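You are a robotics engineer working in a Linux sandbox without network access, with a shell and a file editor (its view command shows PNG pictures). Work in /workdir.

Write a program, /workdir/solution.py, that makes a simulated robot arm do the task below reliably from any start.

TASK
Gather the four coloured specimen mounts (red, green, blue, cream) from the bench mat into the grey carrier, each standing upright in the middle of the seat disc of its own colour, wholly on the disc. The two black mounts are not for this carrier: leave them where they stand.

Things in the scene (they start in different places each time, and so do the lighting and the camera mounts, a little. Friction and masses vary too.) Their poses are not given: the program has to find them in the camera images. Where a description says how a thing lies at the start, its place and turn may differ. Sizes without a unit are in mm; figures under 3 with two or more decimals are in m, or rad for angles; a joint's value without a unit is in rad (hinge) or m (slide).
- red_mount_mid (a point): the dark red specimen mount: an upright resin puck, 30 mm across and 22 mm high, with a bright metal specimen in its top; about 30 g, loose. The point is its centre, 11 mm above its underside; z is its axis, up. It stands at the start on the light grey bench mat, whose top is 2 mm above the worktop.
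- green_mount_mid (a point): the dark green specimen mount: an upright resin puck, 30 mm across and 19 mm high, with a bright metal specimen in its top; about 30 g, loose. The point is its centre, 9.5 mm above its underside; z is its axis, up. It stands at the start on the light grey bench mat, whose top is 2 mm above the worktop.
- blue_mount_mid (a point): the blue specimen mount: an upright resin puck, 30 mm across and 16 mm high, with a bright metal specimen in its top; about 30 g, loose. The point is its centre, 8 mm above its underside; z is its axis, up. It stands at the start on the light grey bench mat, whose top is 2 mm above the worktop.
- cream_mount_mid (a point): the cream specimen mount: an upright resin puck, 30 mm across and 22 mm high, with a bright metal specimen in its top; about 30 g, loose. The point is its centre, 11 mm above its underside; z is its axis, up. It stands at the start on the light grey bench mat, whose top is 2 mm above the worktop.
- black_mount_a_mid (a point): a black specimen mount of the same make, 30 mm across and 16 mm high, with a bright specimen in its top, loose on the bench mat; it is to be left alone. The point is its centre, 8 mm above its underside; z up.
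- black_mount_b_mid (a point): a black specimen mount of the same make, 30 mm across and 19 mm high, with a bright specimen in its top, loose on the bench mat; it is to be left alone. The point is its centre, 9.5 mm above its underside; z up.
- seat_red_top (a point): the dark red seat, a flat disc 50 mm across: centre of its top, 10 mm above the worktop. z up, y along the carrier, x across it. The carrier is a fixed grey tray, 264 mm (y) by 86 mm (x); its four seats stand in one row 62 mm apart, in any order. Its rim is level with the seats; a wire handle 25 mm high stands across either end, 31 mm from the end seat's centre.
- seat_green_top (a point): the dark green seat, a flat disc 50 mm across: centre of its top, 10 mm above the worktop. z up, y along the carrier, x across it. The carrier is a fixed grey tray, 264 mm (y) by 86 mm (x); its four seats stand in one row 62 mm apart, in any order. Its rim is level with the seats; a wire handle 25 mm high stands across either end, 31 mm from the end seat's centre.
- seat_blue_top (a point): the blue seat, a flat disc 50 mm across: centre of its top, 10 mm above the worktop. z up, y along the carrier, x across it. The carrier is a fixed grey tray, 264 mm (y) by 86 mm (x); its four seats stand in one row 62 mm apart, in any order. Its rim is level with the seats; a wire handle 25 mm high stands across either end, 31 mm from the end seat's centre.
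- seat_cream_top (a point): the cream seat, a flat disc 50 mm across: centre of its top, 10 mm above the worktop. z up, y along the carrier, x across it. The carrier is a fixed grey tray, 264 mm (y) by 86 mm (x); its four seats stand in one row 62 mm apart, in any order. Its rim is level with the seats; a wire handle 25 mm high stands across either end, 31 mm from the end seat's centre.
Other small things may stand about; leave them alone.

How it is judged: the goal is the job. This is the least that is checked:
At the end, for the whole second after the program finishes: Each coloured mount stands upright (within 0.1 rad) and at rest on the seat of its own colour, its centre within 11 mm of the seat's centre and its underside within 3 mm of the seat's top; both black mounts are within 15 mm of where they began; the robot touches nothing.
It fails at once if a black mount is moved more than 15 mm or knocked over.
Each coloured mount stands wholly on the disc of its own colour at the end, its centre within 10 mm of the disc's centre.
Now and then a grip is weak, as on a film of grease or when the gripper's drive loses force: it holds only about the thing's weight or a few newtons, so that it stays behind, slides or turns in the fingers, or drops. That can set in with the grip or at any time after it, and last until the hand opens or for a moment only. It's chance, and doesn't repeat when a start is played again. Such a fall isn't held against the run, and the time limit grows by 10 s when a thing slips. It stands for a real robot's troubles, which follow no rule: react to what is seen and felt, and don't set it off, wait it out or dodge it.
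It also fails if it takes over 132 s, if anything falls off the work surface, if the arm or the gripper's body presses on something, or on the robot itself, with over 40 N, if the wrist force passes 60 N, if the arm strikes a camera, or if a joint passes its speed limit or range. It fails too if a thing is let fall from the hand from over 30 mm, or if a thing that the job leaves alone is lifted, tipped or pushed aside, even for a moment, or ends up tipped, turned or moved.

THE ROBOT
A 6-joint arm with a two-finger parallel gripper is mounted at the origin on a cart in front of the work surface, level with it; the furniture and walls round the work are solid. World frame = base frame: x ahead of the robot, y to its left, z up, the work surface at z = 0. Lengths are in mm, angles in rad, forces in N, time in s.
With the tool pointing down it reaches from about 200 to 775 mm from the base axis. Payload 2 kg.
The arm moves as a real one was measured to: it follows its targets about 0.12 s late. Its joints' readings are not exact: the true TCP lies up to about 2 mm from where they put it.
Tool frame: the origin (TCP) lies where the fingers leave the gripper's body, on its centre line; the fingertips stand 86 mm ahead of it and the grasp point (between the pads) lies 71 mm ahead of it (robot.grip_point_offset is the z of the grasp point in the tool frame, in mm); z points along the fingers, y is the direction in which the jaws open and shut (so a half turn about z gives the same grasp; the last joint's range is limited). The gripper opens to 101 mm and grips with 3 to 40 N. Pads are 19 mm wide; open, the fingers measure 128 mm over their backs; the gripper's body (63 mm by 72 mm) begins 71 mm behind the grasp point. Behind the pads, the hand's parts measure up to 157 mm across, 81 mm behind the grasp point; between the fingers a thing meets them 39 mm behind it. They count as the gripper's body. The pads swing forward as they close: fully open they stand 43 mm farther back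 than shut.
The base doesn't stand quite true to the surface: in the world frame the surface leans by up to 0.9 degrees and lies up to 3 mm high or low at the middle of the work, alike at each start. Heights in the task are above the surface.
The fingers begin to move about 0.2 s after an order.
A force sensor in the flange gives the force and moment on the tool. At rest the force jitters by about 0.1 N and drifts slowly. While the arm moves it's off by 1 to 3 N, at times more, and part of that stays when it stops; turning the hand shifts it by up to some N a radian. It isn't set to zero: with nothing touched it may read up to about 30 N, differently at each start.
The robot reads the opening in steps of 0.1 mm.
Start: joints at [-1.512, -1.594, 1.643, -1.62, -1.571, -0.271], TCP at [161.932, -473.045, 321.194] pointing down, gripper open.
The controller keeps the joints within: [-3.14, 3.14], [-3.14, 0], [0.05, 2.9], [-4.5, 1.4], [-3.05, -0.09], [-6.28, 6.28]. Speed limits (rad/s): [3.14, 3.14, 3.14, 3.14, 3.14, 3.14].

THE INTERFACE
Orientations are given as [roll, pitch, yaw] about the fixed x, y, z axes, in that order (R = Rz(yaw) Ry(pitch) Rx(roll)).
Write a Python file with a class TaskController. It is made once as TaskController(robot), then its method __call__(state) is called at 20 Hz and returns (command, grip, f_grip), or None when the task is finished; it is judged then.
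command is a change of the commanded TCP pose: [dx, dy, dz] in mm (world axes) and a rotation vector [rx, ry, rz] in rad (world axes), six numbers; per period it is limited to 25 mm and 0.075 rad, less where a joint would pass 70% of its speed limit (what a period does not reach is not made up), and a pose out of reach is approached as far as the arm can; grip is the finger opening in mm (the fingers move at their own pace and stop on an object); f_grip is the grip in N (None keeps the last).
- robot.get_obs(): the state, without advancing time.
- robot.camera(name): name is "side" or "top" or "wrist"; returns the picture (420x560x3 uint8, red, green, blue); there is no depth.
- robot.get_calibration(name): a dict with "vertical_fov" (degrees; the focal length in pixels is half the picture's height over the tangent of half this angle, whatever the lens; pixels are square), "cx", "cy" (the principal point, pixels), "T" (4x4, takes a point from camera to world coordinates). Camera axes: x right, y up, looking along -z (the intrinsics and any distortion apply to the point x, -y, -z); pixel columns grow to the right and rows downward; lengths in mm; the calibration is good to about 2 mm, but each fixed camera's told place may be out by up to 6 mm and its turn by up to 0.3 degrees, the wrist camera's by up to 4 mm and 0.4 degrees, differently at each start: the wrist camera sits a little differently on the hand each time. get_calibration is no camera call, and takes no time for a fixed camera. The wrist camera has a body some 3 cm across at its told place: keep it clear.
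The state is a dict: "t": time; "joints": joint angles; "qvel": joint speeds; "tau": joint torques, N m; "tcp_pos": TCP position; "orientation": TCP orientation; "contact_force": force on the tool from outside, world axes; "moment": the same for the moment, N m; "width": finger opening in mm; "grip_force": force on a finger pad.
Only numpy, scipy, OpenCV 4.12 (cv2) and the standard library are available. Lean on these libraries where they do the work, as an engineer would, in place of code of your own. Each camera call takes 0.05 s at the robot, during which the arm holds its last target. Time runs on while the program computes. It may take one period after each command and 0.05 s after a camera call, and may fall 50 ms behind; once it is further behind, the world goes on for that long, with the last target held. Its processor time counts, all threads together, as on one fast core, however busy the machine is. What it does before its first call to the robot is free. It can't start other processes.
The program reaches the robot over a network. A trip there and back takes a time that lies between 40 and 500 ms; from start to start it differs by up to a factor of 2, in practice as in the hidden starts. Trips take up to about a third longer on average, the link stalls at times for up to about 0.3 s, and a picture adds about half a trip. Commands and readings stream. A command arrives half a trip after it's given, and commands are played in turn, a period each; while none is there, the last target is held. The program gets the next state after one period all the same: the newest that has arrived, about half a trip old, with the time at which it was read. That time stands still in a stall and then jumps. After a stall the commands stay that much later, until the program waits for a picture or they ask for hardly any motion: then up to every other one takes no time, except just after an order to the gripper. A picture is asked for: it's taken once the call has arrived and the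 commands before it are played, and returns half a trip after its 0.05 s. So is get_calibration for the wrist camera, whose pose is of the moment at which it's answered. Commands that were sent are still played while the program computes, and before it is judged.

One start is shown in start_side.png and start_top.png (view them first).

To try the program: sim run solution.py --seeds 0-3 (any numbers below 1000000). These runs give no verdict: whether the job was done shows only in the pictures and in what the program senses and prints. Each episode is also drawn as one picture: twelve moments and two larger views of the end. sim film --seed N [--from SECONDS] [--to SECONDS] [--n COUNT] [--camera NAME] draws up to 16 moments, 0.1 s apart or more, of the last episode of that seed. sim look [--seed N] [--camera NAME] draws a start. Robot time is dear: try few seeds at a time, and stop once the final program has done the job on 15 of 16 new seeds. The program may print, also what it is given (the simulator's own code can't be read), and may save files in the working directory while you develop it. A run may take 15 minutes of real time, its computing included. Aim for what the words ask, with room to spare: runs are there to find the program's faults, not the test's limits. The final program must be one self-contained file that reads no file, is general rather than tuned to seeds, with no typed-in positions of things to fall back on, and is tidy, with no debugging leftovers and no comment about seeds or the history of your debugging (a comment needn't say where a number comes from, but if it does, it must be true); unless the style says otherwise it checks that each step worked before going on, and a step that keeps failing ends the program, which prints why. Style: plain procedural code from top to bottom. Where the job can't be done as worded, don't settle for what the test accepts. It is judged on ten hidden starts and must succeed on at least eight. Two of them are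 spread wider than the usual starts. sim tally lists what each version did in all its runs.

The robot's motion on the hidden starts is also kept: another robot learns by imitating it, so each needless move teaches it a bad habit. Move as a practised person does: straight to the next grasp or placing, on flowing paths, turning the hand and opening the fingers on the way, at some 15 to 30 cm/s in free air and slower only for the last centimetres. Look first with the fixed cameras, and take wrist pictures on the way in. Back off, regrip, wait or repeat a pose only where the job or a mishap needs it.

View /workdir/start_side.png

View /workdir/start_top.png

```bash
cd /workdir; ls -la; sim --help; sim run --help; sim look --help; nproc; python3 -V
```

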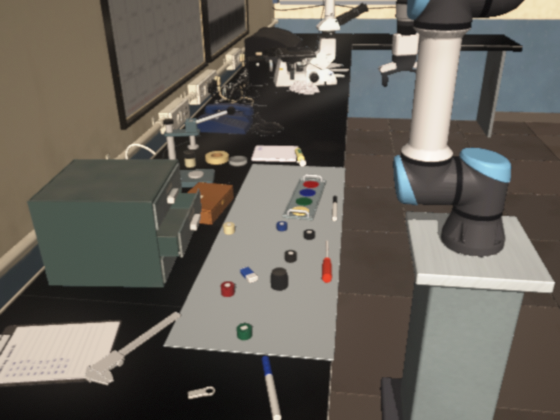

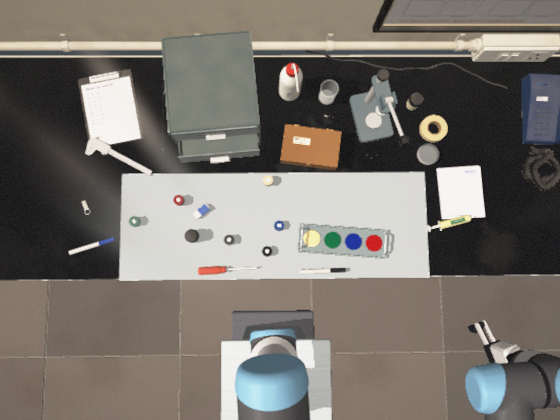

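```text
total 620
drwxr-xr-x  3 agent agent   4096 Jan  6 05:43 .
drwxr-xr-x 23 root  root    4096 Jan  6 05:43 ..
drwxr-xr-x  2 agent agent   4096 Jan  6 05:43 pics
-rw-r--r--  1 agent agent 266567 Jan  1  1970 start_side.png
-rw-r--r--  1 agent agent 350933 Jan  1  1970 start_top.png
usage: sim [-h] {run,look,film,tally} ...

positional arguments:
  {run,look,film,tally}

options:
  -h, --help            show this help message and exit
usage: sim run [-h] [--seeds SEEDS] [--film] program

positional arguments:
  program

options:
  -h, --help     show this help message and exit
  --seeds SEEDS
  --film
usage: sim look [-h] [--seed SEED] [--camera CAMERA]

options:
  -h, --help       show this help message and exit
  --seed SEED
  --camera CAMERA
4
Python 3.13.15
```

```bash
cd /workdir; for s in 1 2 3 4 5 6; do sim look --seed $s --camera top; done; sim look --seed 1 --camera wrist; ls -la . pics; sim tally; python3 -c "import cv2,scipy,numpy;print(cv2.__version__,scipy.__version__,numpy.__version__)"; pip list 2>/dev/null
```

```text
picture: /workdir/pics/look_1.png
picture: /workdir/pics/look_2.png
picture: /workdir/pics/look_3.png
picture: /workdir/pics/look_4.png
picture: /workdir/pics/look_5.png
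picture: /workdir/pics/look_6.png
picture: /workdir/pics/look_7.png
.:
total 620
drwxr-xr-x  3 agent agent   4096 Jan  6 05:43 .
drwxr-xr-x 23 root  root    4096 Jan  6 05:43 ..
drwxr-xr-x  2 agent agent   4096 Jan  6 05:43 pics
-rw-r--r--  1 agent agent 266567 Jan  1  1970 start_side.png
-rw-r--r--  1 agent agent 350933 Jan  1  1970 start_top.png

pics:
total 2456
drwxr-xr-x 2 agent agent   4096 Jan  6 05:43 .
drwxr-xr-x 3 agent agent   4096 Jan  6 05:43 ..
-rw-r--r-- 1 agent agent 354172 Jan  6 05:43 look_1.png
-rw-r--r-- 1 agent agent 363722 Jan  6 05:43 look_2.png
-rw-r--r-- 1 agent agent 351388 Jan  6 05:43 look_3.png
-rw-r--r-- 1 agent agent 361089 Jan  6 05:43 look_4.png
-rw-r--r-- 1 agent agent 361323 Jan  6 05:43 look_5.png
-rw-r--r-- 1 agent agent 349315 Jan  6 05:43 look_6.png
-rw-r--r-- 1 agent agent 351935 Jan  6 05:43 look_7.png
no runs yet
4.12.0 1.16.1 2.3.5
```

```bash
cd /workdir; mkdir -p dev; python3 -c "
import cv2,numpy as np
ims=[cv2.resize(cv2.imread(f'pics/look_{i}.png')[140:310,90:470],None,fx=2.5,fy=2.5,interpolation=cv2.INTER_CUBIC) for i in range(1,7)]
cv2.imwrite('dev/m.png',np.vstack([np.hstack(ims[i:i+2]) for i in (0,2,4)]))"
```

View /workdir/dev/m.png

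View /workdir/pics/look_7.png

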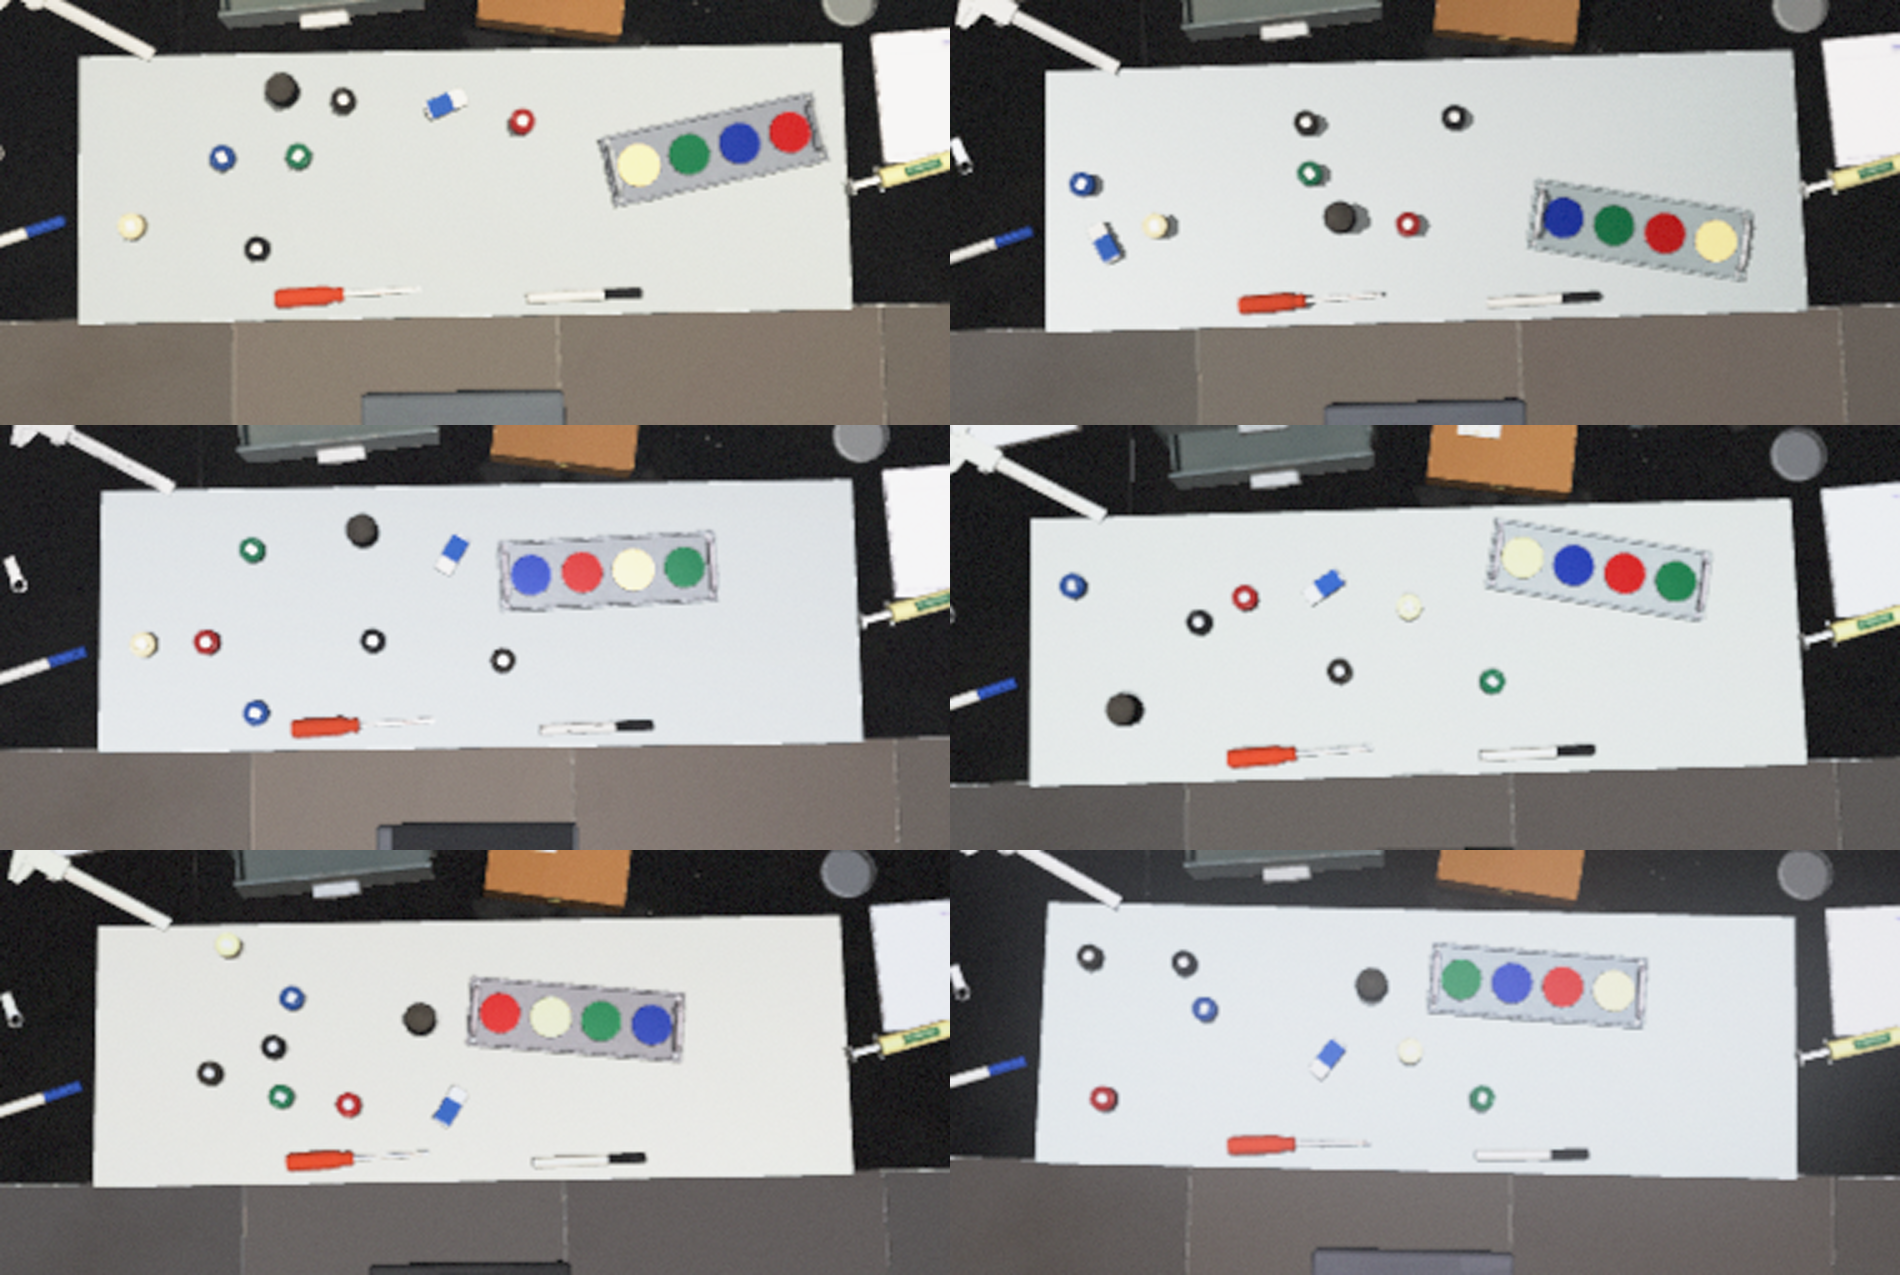

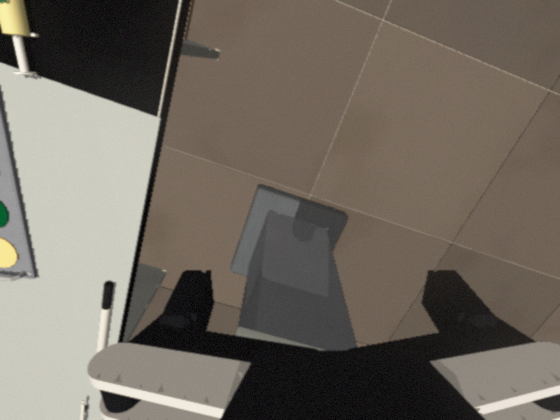

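```bash
cd /workdir; cat > dev/p0.py <<'E'
import numpy as np, cv2, pickle
class TaskController:
    def __init__(s,robot):
        s.r=robot
        np.set_printoptions(precision=3,suppress=True)
        print(robot.get_obs(), robot.grip_point_offset, [a for a in dir(robot) if a[0]!='_'])
        d={}
        for n in ('top','side','wrist'):
            c=robot.get_calibration(n); print(n,c); d[n]=(robot.camera(n),c); print(robot.get_obs()['t'])
        pickle.dump(d,open('/workdir/dev/p0.pkl','wb'))
    def __call__(s,st):
        print(st); return None
E
sim run dev/p0.py --seeds 1
```

```text
seed 1: ran (1.95 s)
  peaks (forces smoothed over 0.04 s; joint_speed as a share of its limit): {'wrist_N': 0.02, 'joint_speed': 0.0}
  printed:
    {'t': 0.0, 'joints': array([-1.512, -1.594,  1.643, -1.62 , -1.571, -0.271]), 'qvel': array([-0.001,  0.001, -0.004, -0.   ,  0.005,  0.003]), 'tau': array([  0.269, -21.849, -22.483,  -2.391,   0.024,   0.01 ]), 'tcp_pos': array([ 161.932, -473.05 ,  321.189]), 'orientation': array([ 3.142, -0.   , -1.241]), 'contact_force': array([  1.338, -10.272,  -4.434]), 'moment': array([0.03 , 0.003, 0.018]), 'grip_force': 0.0, 'width': 100.739} 71.2 ['Unreachable', 'camera', 'get_calibration', 'get_obs', 'grip_point_offset']
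    top {'vertical_fov': 49.716559725258776, 'cx': 273.0251559059055, 'cy': 216.18197529062357, 'T': array([[  -0.019,    0.998,   -0.065,  383.753],
           [  -1.   ,   -0.018,    0.014,   32.499],
           [   0.013,    0.066,    0.998, 1354.972],
           [   0.   ,    0.   ,    0.   ,    1.   ]])}
    0.15
    side {'vertical_fov': 44.525965022359905, 'cx': 282.14529571094386, 'cy': 210.71967514290287, 'T': array([[  -0.993,    0.055,   -0.107,  334.566],
           [  -0.12 ,   -0.455,    0.882, 1192.134],
           [   0.   ,    0.889,    0.458,  661.088],
           [   0.   ,    0.   ,    0.   ,    1.   ]])}
    0.3333
    wrist {'vertical_fov': 65.15141046686705, 'cx': 280.8901003401287, 'cy': 215.5347843097541, 'T': array([[  -0.946,    0.296,    0.13 ,  212.376],
           [  -0.324,   -0.864,   -0.385, -555.514],
           [  -0.002,   -0.407,    0.914,  409.175],
           [   0.   ,    0.   ,    0.   ,    1.   ]])}
    0.6083
    {'t': 0.6083, 'joints': array([-1.512, -1.594,  1.643, -1.62 , -1.571, -0.271]), 'qvel': array([-0.004,  0.001, -0.   ,  0.001,  0.002, -0.002]), 'tau': array([  0.259, -21.868, -22.48 ,  -2.39 ,   0.002,  -0.005]), 'tcp_pos': array([ 161.937, -473.037,  321.187]), 'orientation': array([-3.142,  0.   , -1.241]), 'contact_force': array([  1.316, -10.198,  -4.837]), 'moment': array([ 0.022, -0.004,  0.016]), 'grip_force': 0.0, 'width': 100.739}
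1 run
```

```bash
cd /workdir; cat > dev/rect.py <<'E'
import pickle,cv2,numpy as np
d=pickle.load(open('dev/p0.pkl','rb'))
def proj(c,P):
    f=210/np.tan(np.radians(c['vertical_fov'])/2);T=c['T'];q=(P-T[:3,3])@T[:3,:3]
    return np.stack([c['cx']+f*q[...,0]/-q[...,2],c['cy']-f*q[...,1]/-q[...,2]],-1)
X,Y=np.meshgrid(np.arange(750,250,-1.),np.arange(600,-600,-1.),indexing='ij')
o=[]
for n in('top','side'):
    im,c=d[n];uv=proj(c,np.dstack([X,Y,X*0+2])).astype('f4')
    r=cv2.remap(im,uv,None,cv2.INTER_CUBIC)[...,::-1].copy()
    for x in range(300,750,100): cv2.line(r,(0,750-x),(1200,750-x),(255,0,255));cv2.putText(r,str(x),(0,750-x),0,.5,(0,255,255))
    for y in range(-500,600,100): cv2.line(r,(600-y,0),(600-y,500),(255,0,255));cv2.putText(r,str(y),(600-y,490),0,.5,(0,255,255))
    o.append(r)
cv2.imwrite('dev/m.png',np.vstack(o))
E
python3 dev/rect.py
```

View /workdir/dev/m.png

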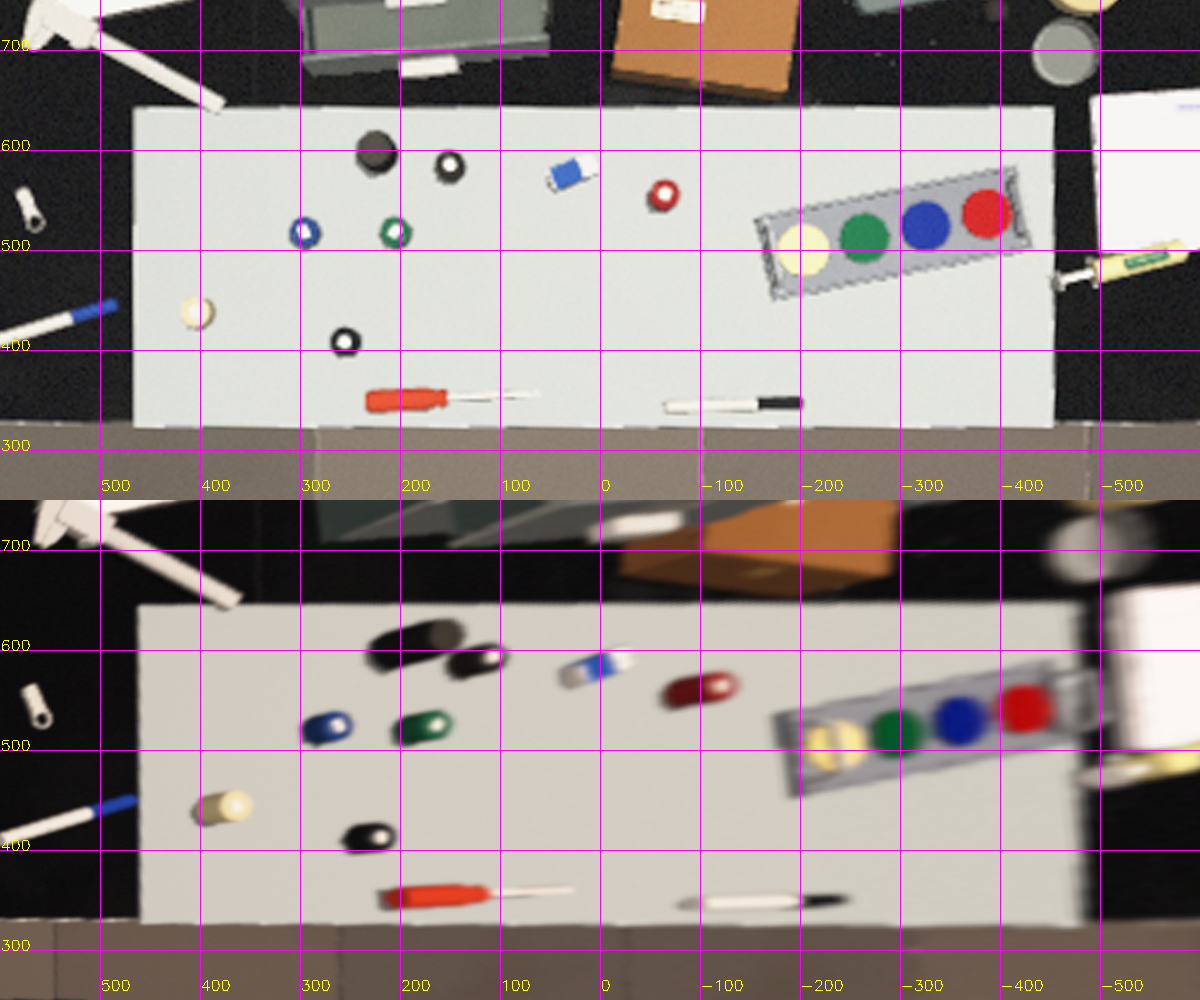

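```bash
cd /workdir; cat > dev/p1.py <<'E'
import numpy as np, cv2, pickle
from scipy.spatial.transform import Rotation as Rot
class TaskController:
    def __init__(s,robot):
        s.r=robot; s.st=robot.get_obs(); s.p=np.r_[s.st['tcp_pos'],s.st['orientation'][2]]; s.w=100; s.g=s.run(); s.log=[]; s.pics=[]
        np.set_printoptions(precision=2,suppress=True)
    def __call__(s,st):
        s.st=st; s.log.append((st,s.p.copy(),s.w))
        c=next(s.g,None)
        if c is None: pickle.dump((s.log,s.pics),open('/workdir/dev/p1.pkl','wb'))
        return c
    def step(s,p):
        d=p-s.p; s.p=p.copy(); return [d[0],d[1],d[2],0,0,d[3]],s.w,20
    def move(s,*p,v=220):
        p=np.array(p,float);a=s.p.copy();n=int(max(np.linalg.norm((p-a)[:3])/v,abs(p[3]-a[3])/0.8,.3)*1.5*20)
        for i in range(1,n+1):
            u=i/n; yield s.step(a+(p-a)*(3*u*u-2*u**3))
    def wait(s,n):
        for i in range(n): yield s.step(s.p)
    def pic(s):
        t0=s.r.get_obs(); im=s.r.camera('wrist'); o=s.r.get_obs(); c=s.r.get_calibration('wrist'); s.pics.append((im,c,o,s.r.get_obs(),s.p.copy())); print('pic',t0['t'],o['t'],o['tcp_pos']-s.p[:3],o['width'])
    def touch(s,x,y,z0=104):
        yield from s.move(x,y,150,s.p[3]); yield from s.move(x,y,z0,s.p[3]); yield from s.wait(10)
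        f0=s.st['contact_force'][2]
        while s.st['contact_force'][2]-f0<3 and s.p[2]>60: yield s.step(s.p-[0,0,.3,0])
        print('touch',s.st['tcp_pos'],s.st['width'],s.st['contact_force'][2]-f0)
        yield from s.move(x,y,150,s.p[3])
    def run(s):
        Y=-np.pi/2; s.w=55
        yield from s.move(510,-290,260,Y); yield from s.wait(6); s.pic()
        s.w=0
        yield from s.touch(420,-380); yield from s.touch(610,-200); yield from s.touch(440,0)
        s.w=30; yield from s.touch(440,0,100)
        s.w=55; yield from s.touch(440,0,95)
        s.w=0
        yield from s.touch(560,400); yield from s.touch(370,400)
        s.w=55
        yield from s.move(550,180,330,Y); yield from s.wait(6); s.pic()
        yield from s.move(550,-62,240,Y); s.pic(); yield from s.wait(6); s.pic()
        yield from s.move(550,-62,170,Y); yield from s.wait(6); s.pic()
        yield from s.move(550,-62,130,Y); yield from s.wait(6); s.pic()
        yield from s.move(550,-62,96,Y); yield from s.wait(6); s.pic()
        s.w=15; yield from s.wait(20); s.pic()
        yield from s.move(550,-62,170,Y); yield from s.move(535,-385,170,Y); yield from s.wait(6); s.pic()
        yield from s.move(535,-385,115,Y); yield from s.wait(6); s.pic()
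        f0=s.st['contact_force'][2]
        while s.st['contact_force'][2]-f0<3 and s.p[2]>90: yield s.step(s.p-[0,0,.5,0])
        print('place',s.st['tcp_pos'])
        s.w=55; yield from s.wait(15); yield from s.move(535,-385,170,Y); yield from s.wait(6); s.pic()
E
sim run dev/p1.py --seeds 1
python3 -c "
import pickle,cv2,numpy as np
l,p=pickle.load(open('dev/p1.pkl','rb'))
ims=[x[0][...,::-1] for x in p]; ims+=[ims[0]*0]*(12-len(ims))
cv2.imwrite('dev/m.png',np.vstack([np.hstack(ims[i:i+3]) for i in (0,3,6,9)]))"
```

View /workdir/dev/m.png

```text
seed 1: ran (57.02 s)
  peaks (forces smoothed over 0.04 s; joint_speed as a share of its limit): {'wrist_N': 25.14, 'joint_speed': 0.21}
  printed:
    pic 2.9583 3.15 [-0.    0.01 -0.01] 55.02
    touch [ 420.   -380.     94.72] 0.0 4.536904827895626
    touch [ 610.03 -199.99   92.45] 0.0 7.198263270652788
    touch [440.     0.01  91.42] 0.0 5.547250934532831
    touch [440.04  -0.01  88.39] 29.999000000000002 8.542664326024868
    touch [440.02  -0.01  82.15] 55.02 6.408484181479357
    touch [560.02 400.02  88.62] 0.0 6.941529196800019
    touch [369.99 400.01  89.34] 0.0 5.055525763101142
    pic 41.2917 41.5 [-0.02  0.    0.01] 55.02
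    pic 43.3417 43.5333 [-0.03  0.69  0.24] 55.02
    pic 43.925 44.1167 [-0.01  0.01  0.  ] 55.02
    pic 44.9583 45.15 [-0.02  0.02 -0.  ] 55.02
    pic 45.9917 46.175 [-0.01  0.    0.01] 55.02
    pic 47.0167 47.2083 [-0.02 -0.    0.  ] 55.02
    pic 48.3083 48.5 [ 0.12 -0.04  0.25] 28.689000000000004
    pic 51.5917 51.7833 [-0.04  0.02 -0.05] 28.558000000000003
    pic 52.6167 52.8083 [-0.04  0.01 -0.04] 28.558000000000003
    place [ 535.   -385.01  107.05]
    pic 55.4 55.5833 [-0.01  0.01 -0.  ] 55.02
seed 1 drawn, picture: /workdir/pics/film_2_1.png
1 run
```

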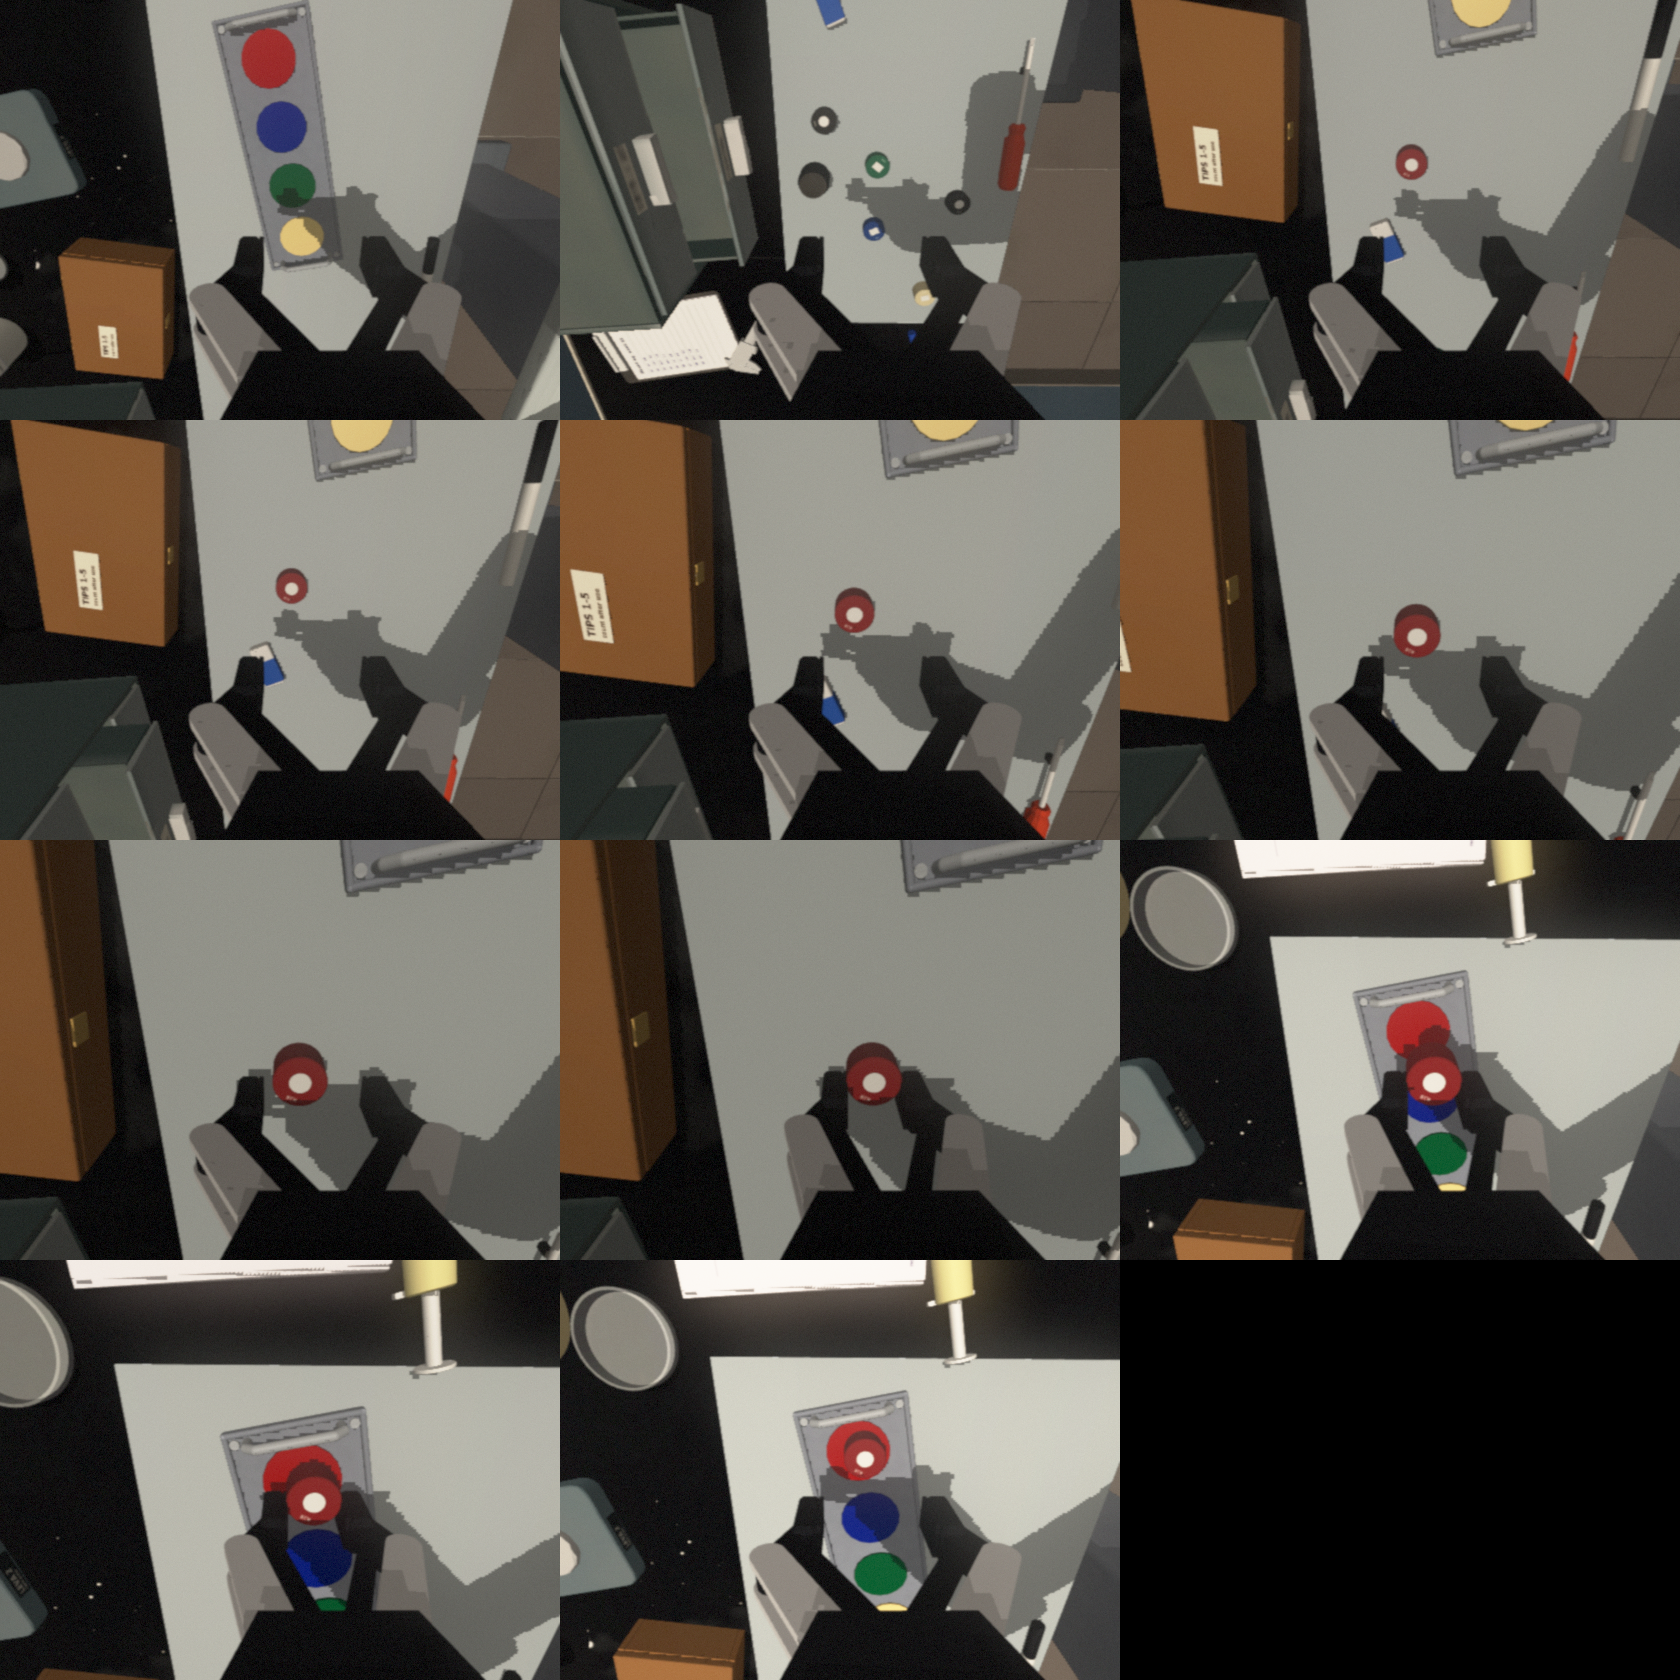

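```bash
cd /workdir; cat > dev/a.py <<'E'
import pickle,cv2,numpy as np
from scipy.spatial.transform import Rotation as Rot
np.set_printoptions(precision=2,suppress=True,linewidth=150)
l,p=pickle.load(open('dev/p1.pkl','rb'))
for st,c,w in l:
    if 42.9<st['t']<43.8 or 47.1<st['t']<49.2 or 52.9<st['t']<54.8: print(round(st['t'],3),st['tcp_pos'],c[:3],st['contact_force'],w,round(st['width'],1),round(st['grip_force'],1))
for im,c,o,o2,cmd in p:
    T=np.eye(4);T[:3,:3]=Rot.from_euler('xyz',o2['orientation']).as_matrix();T[:3,3]=o2['tcp_pos']
    H=np.linalg.inv(T)@c['T'];print(H[:3,3],H[:3,2])
for i in (2,3):
    im=p[i][0].astype(int)[120:200,250:330];m=im[...,0]-im[...,1]>25;print(np.argwhere(m).mean(0))
P=np.array([[420,-380,94.72],[610,-200,92.45],[440,0,91.42],[560,400,88.62],[370,400,89.34]])
A=np.c_[np.ones(5),P[:,0]-480,P[:,1]];k=np.linalg.lstsq(A,P[:,2])[0];print(k*[1,1000,1000],A@k-P[:,2])
E
python3 dev/a.py
```

View /workdir/pics/film_2_1.png

```text
42.942 [550.16   4.31 264.67] [550.   -29.85 251.96] [  0.12 -10.32  -4.21] 55 55.0 0.0
42.992 [550.14  -4.79 261.27] [550.   -36.83 249.36] [  0.27 -11.83  -4.35] 55 55.0 0.0
43.033 [550.12 -12.05 258.57] [550.   -43.1  247.03] [  1.29 -11.39  -3.71] 55 55.0 0.0
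43.092 [550.11 -21.62 255.02] [550.   -48.59 244.99] [ 0.17 -9.94 -4.28] 55 55.0 0.0
43.133 [550.09 -27.97 252.63] [550.   -53.24 243.26] [ -0.44 -10.08  -4.1 ] 55 55.0 0.0
43.192 [550.07 -36.13 249.6 ] [550.   -56.97 241.87] [ 0.28 -9.32 -4.93] 55 55.0 0.0
43.242 [550.04 -42.37 247.27] [550.   -59.72 240.85] [ -0.55 -10.75  -4.66] 55 55.0 0.0
43.292 [550.05 -47.81 245.28] [550.   -61.42 240.22] [ 0.05 -9.7  -4.71] 55 55.0 0.0
43.342 [550.01 -52.43 243.53] [550. -62. 240.] [ -0.16 -10.4   -4.47] 55 55.0 0.0
43.675 [549.97 -61.96 240.02] [550. -62. 240.] [  0.89 -10.17  -4.75] 55 55.0 0.0
43.725 [549.98 -61.98 240.01] [550. -62. 240.] [  1.21 -10.47  -5.23] 55 55.0 0.0
43.775 [549.98 -61.99 240.02] [550. -62. 240.] [  1.1  -10.16  -5.09] 55 55.0 0.0
47.358 [549.99 -62.    96.01] [550. -62.  96.] [  0.34 -10.51  -4.05] 15 55.0 0.0
47.4 [549.98 -62.01  96.02] [550. -62.  96.] [  0.31 -10.4   -3.89] 15 55.0 0.0
47.458 [549.99 -62.    96.01] [550. -62.  96.] [  0.51 -10.58  -3.5 ] 15 55.0 0.0
47.508 [549.99 -61.99  96.02] [550. -62.  96.] [  0.44 -10.64  -3.92] 15 55.0 0.0
47.55 [549.99 -62.01  96.01] [550. -62.  96.] [  0.25 -10.56  -3.9 ] 15 55.0 0.0
47.6 [549.99 -62.    96.02] [550. -62.  96.] [  0.27 -10.29  -3.89] 15 55.0 0.0
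47.658 [550.   -62.    96.02] [550. -62.  96.] [  0.4  -10.58  -3.98] 15 48.9 0.0
47.708 [549.99 -62.    96.  ] [550. -62.  96.] [  0.58 -10.67  -3.99] 15 42.6 0.0
47.758 [550.   -62.    96.02] [550. -62.  96.] [  0.21 -10.53  -4.02] 15 36.3 0.0
47.808 [550.   -61.99  96.02] [550. -62.  96.] [  0.76 -10.19  -3.31] 15 29.9 0.4
47.858 [550.14 -62.03  96.26] [550. -62.  96.] [-0.09 -9.99 -0.71] 15 28.7 17.4
47.908 [550.13 -62.03  96.25] [550. -62.  96.] [ -0.04 -10.07  -0.72] 15 28.7 17.4
47.958 [550.11 -62.04  96.25] [550. -62.  96.] [ 0.01 -9.97 -0.59] 15 28.7 17.4
48.008 [550.12 -62.03  96.26] [550. -62.  96.] [  0.29 -10.04  -0.7 ] 15 28.7 17.4
48.058 [550.12 -62.04  96.25] [550. -62.  96.] [ -0.07 -10.17  -0.61] 15 28.7 17.4
48.108 [550.13 -62.05  96.25] [550. -62.  96.] [ -0.1  -10.07  -0.88] 15 28.7 17.4
48.15 [550.13 -62.04  96.26] [550. -62.  96.] [  0.22 -10.12  -0.56] 15 28.7 17.4
48.208 [550.12 -62.04  96.25] [550. -62.  96.] [ 0.42 -9.88 -0.49] 15 28.7 17.4
48.258 [550.13 -62.03  96.26] [550. -62.  96.] [ -0.2  -10.01  -0.35] 15 28.7 17.4
48.308 [550.13 -62.03  96.25] [550. -62.  96.] [-0.23 -9.74 -0.53] 15 28.7 17.4
48.642 [550.13 -62.03  96.26] [550.   -62.    98.07] [  0.44 -10.29  -0.81] 15 28.7 17.4
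48.683 [550.12 -62.03  96.25] [550.  -62.  103.7] [  0.08 -10.04  -0.69] 15 28.7 17.4
48.742 [550.07 -62.    96.33] [550.   -62.   111.98] [  0.81 -10.41  -4.09] 15 28.6 17.9
48.792 [549.88 -61.96  97.11] [550.   -62.   122.05] [  1.05 -10.72  -5.43] 15 28.6 18.0
48.842 [549.75 -61.92  99.99] [550. -62. 133.] [  0.49 -10.79  -5.  ] 15 28.6 18.0
48.892 [549.72 -61.93 105.44] [550.   -62.   143.95] [  0.81 -11.11  -5.94] 15 28.6 18.0
48.942 [549.82 -61.95 113.22] [550.   -62.   154.02] [  0.14 -11.73  -5.64] 15 28.6 18.0
48.992 [549.94 -61.99 122.66] [550.  -62.  162.3] [ 0.68 -9.91 -5.37] 15 28.6 18.0
49.042 [550.07 -62.03 132.96] [550.   -62.   167.93] [  0.8  -11.77  -4.77] 15 28.6 18.0
49.092 [550.18 -62.08 143.3 ] [550. -62. 170.] [  1.4  -11.09  -3.83] 15 28.6 18.0
49.142 [550.25 -62.07 152.76] [549.98 -62.49 170.  ] [  0.7  -11.57  -3.1 ] 15 28.6 18.0
49.192 [550.31 -62.1  160.47] [549.91 -63.94 170.  ] [  1.09 -11.02  -4.99] 15 28.6 18.0
52.95 [ 534.97 -384.99  114.98] [ 535.  -385.   114.5] [  0.79 -10.58  -4.09] 15 28.6 18.0
52.992 [ 534.98 -384.97  114.97] [ 535. -385.  114.] [  0.71 -10.32  -3.79] 15 28.6 18.0
53.05 [ 534.99 -384.98  114.94] [ 535.  -385.   113.5] [  0.44 -10.32  -3.6 ] 15 28.6 18.0
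53.092 [ 534.98 -385.    114.81] [ 535. -385.  113.] [  0.51 -10.06  -3.69] 15 28.6 18.0
53.142 [ 534.97 -384.99  114.45] [ 535.  -385.   112.5] [  0.33 -10.12  -3.74] 15 28.6 18.0
53.2 [ 534.98 -384.99  113.96] [ 535. -385.  112.] [ 0.26 -9.84 -4.17] 15 28.6 18.0
53.25 [ 534.97 -384.99  113.46] [ 535.  -385.   111.5] [ 0.59 -9.82 -3.99] 15 28.6 18.0
53.3 [ 534.97 -384.97  112.96] [ 535. -385.  111.] [  0.43 -10.16  -3.42] 15 28.6 18.0
53.35 [ 534.98 -384.98  112.47] [ 535.  -385.   110.5] [  0.77 -10.12  -3.35] 15 28.6 18.0
53.4 [ 534.97 -384.98  111.98] [ 535. -385.  110.] [ -0.32 -10.35  -3.82] 15 28.6 18.0
53.45 [ 534.97 -384.98  111.49] [ 535.  -385.   109.5] [ -0.05 -10.45  -3.65] 15 28.6 18.0
53.5 [ 534.96 -384.99  110.98] [ 535. -385.  109.] [ -0.15 -10.05  -4.27] 15 28.6 18.0
53.55 [ 534.97 -384.99  110.49] [ 535.  -385.   108.5] [-0.   -9.66 -4.24] 15 28.6 18.0
53.6 [ 534.97 -384.98  109.99] [ 535. -385.  108.] [ -0.   -10.21  -4.43] 15 28.6 18.0
53.65 [ 534.97 -384.98  109.48] [ 535.  -385.   107.5] [ -0.32 -10.33  -4.38] 15 28.6 18.0
53.7 [ 534.97 -384.98  108.99] [ 535. -385.  107.] [  0.03 -10.57  -4.02] 15 28.6 18.0
53.75 [ 534.97 -384.97  108.47] [ 535.  -385.   106.5] [ -0.21 -10.54  -3.92] 15 28.6 18.0
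53.8 [ 534.97 -384.97  107.97] [ 535. -385.  106.] [ -0.16 -10.97  -4.36] 15 28.6 18.0
53.85 [ 534.97 -384.97  107.49] [ 535.  -385.   105.5] [  0.11 -10.9   -4.47] 15 28.6 18.0
53.9 [ 535.   -385.01  107.05] [ 535. -385.  105.] [ -1.01 -10.41   1.4 ] 15 28.6 18.5
53.942 [ 535.11 -385.13  106.98] [ 535. -385.  105.] [ -1.15 -10.09   4.5 ] 55 28.6 18.7
54.0 [ 535.25 -385.26  106.84] [ 535. -385.  105.] [-1.49 -8.71  9.46] 55 28.6 19.2
54.05 [ 535.36 -385.37  106.76] [ 535. -385.  105.] [-2.57 -8.08 12.79] 55 28.6 19.4
54.1 [ 535.41 -385.43  106.73] [ 535. -385.  105.] [-2.4  -8.36 13.3 ] 55 28.6 19.5
54.15 [ 535.44 -385.46  106.71] [ 535. -385.  105.] [-2.26 -8.09 13.76] 55 28.6 19.5
54.2 [ 535.46 -385.48  106.71] [ 535. -385.  105.] [ -0.48 -10.18   3.18] 55 29.2 8.6
54.25 [ 535.15 -385.14  105.76] [ 535. -385.  105.] [-0.63 -9.77 -4.43] 55 34.7 0.0
54.3 [ 535.   -385.    105.21] [ 535. -385.  105.] [  0.01 -10.59  -3.82] 55 41.0 0.0
54.35 [ 534.97 -384.99  105.06] [ 535. -385.  105.] [  0.14 -10.78  -4.14] 55 47.4 0.0
54.4 [ 534.98 -384.99  105.03] [ 535. -385.  105.] [  0.09 -10.46  -3.59] 55 53.7 0.0
54.45 [ 534.98 -385.    105.02] [ 535. -385.  105.] [  0.   -10.86  -4.15] 55 54.9 0.0
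54.492 [ 534.98 -385.    105.02] [ 535. -385.  105.] [ -0.14 -10.76  -4.3 ] 55 55.0 0.0
54.55 [ 534.98 -385.    105.01] [ 535. -385.  105.] [ -0.03 -10.78  -3.97] 55 55.0 0.0
54.6 [ 534.98 -384.99  105.  ] [ 535. -385.  105.] [ -0.17 -10.49  -4.18] 55 55.0 0.0
54.65 [ 534.98 -384.98  105.01] [ 535. -385.  105.] [ -0.12 -10.73  -4.07] 55 55.0 0.0
54.7 [ 534.99 -384.99  105.01] [ 535.   -385.    107.23] [  0.09 -10.48  -4.26] 55 55.0 0.0
54.75 [ 534.98 -384.98  105.01] [ 535.  -385.   113.2] [ -0.27 -10.53  -4.29] 55 55.0 0.0
[ 94.37 -21.02 -87.97] [ 0.41  0.   -0.91]
[ 94.37 -21.01 -87.98] [ 0.41  0.   -0.91]
[ 94.35 -21.03 -87.97] [ 0.41  0.   -0.91]
[ 94.37 -21.02 -87.98] [ 0.41  0.   -0.91]
[ 94.37 -21.02 -87.97] [ 0.41  0.   -0.91]
[ 94.35 -21.01 -87.97] [ 0.41  0.   -0.91]
[ 94.37 -21.02 -88.  ] [ 0.41  0.   -0.91]
[ 94.35 -21.02 -87.98] [ 0.41  0.   -0.91]
[ 94.37 -21.02 -87.98] [ 0.41  0.   -0.91]
[ 94.36 -21.01 -87.98] [ 0.41  0.   -0.91]
[ 94.35 -21.02 -87.97] [ 0.41  0.   -0.91]
[42.51 40.95]
[46.42 40.96]
[91.62 -4.07 -6.97] [-0.21  0.03  0.36 -0.12 -0.06]
```

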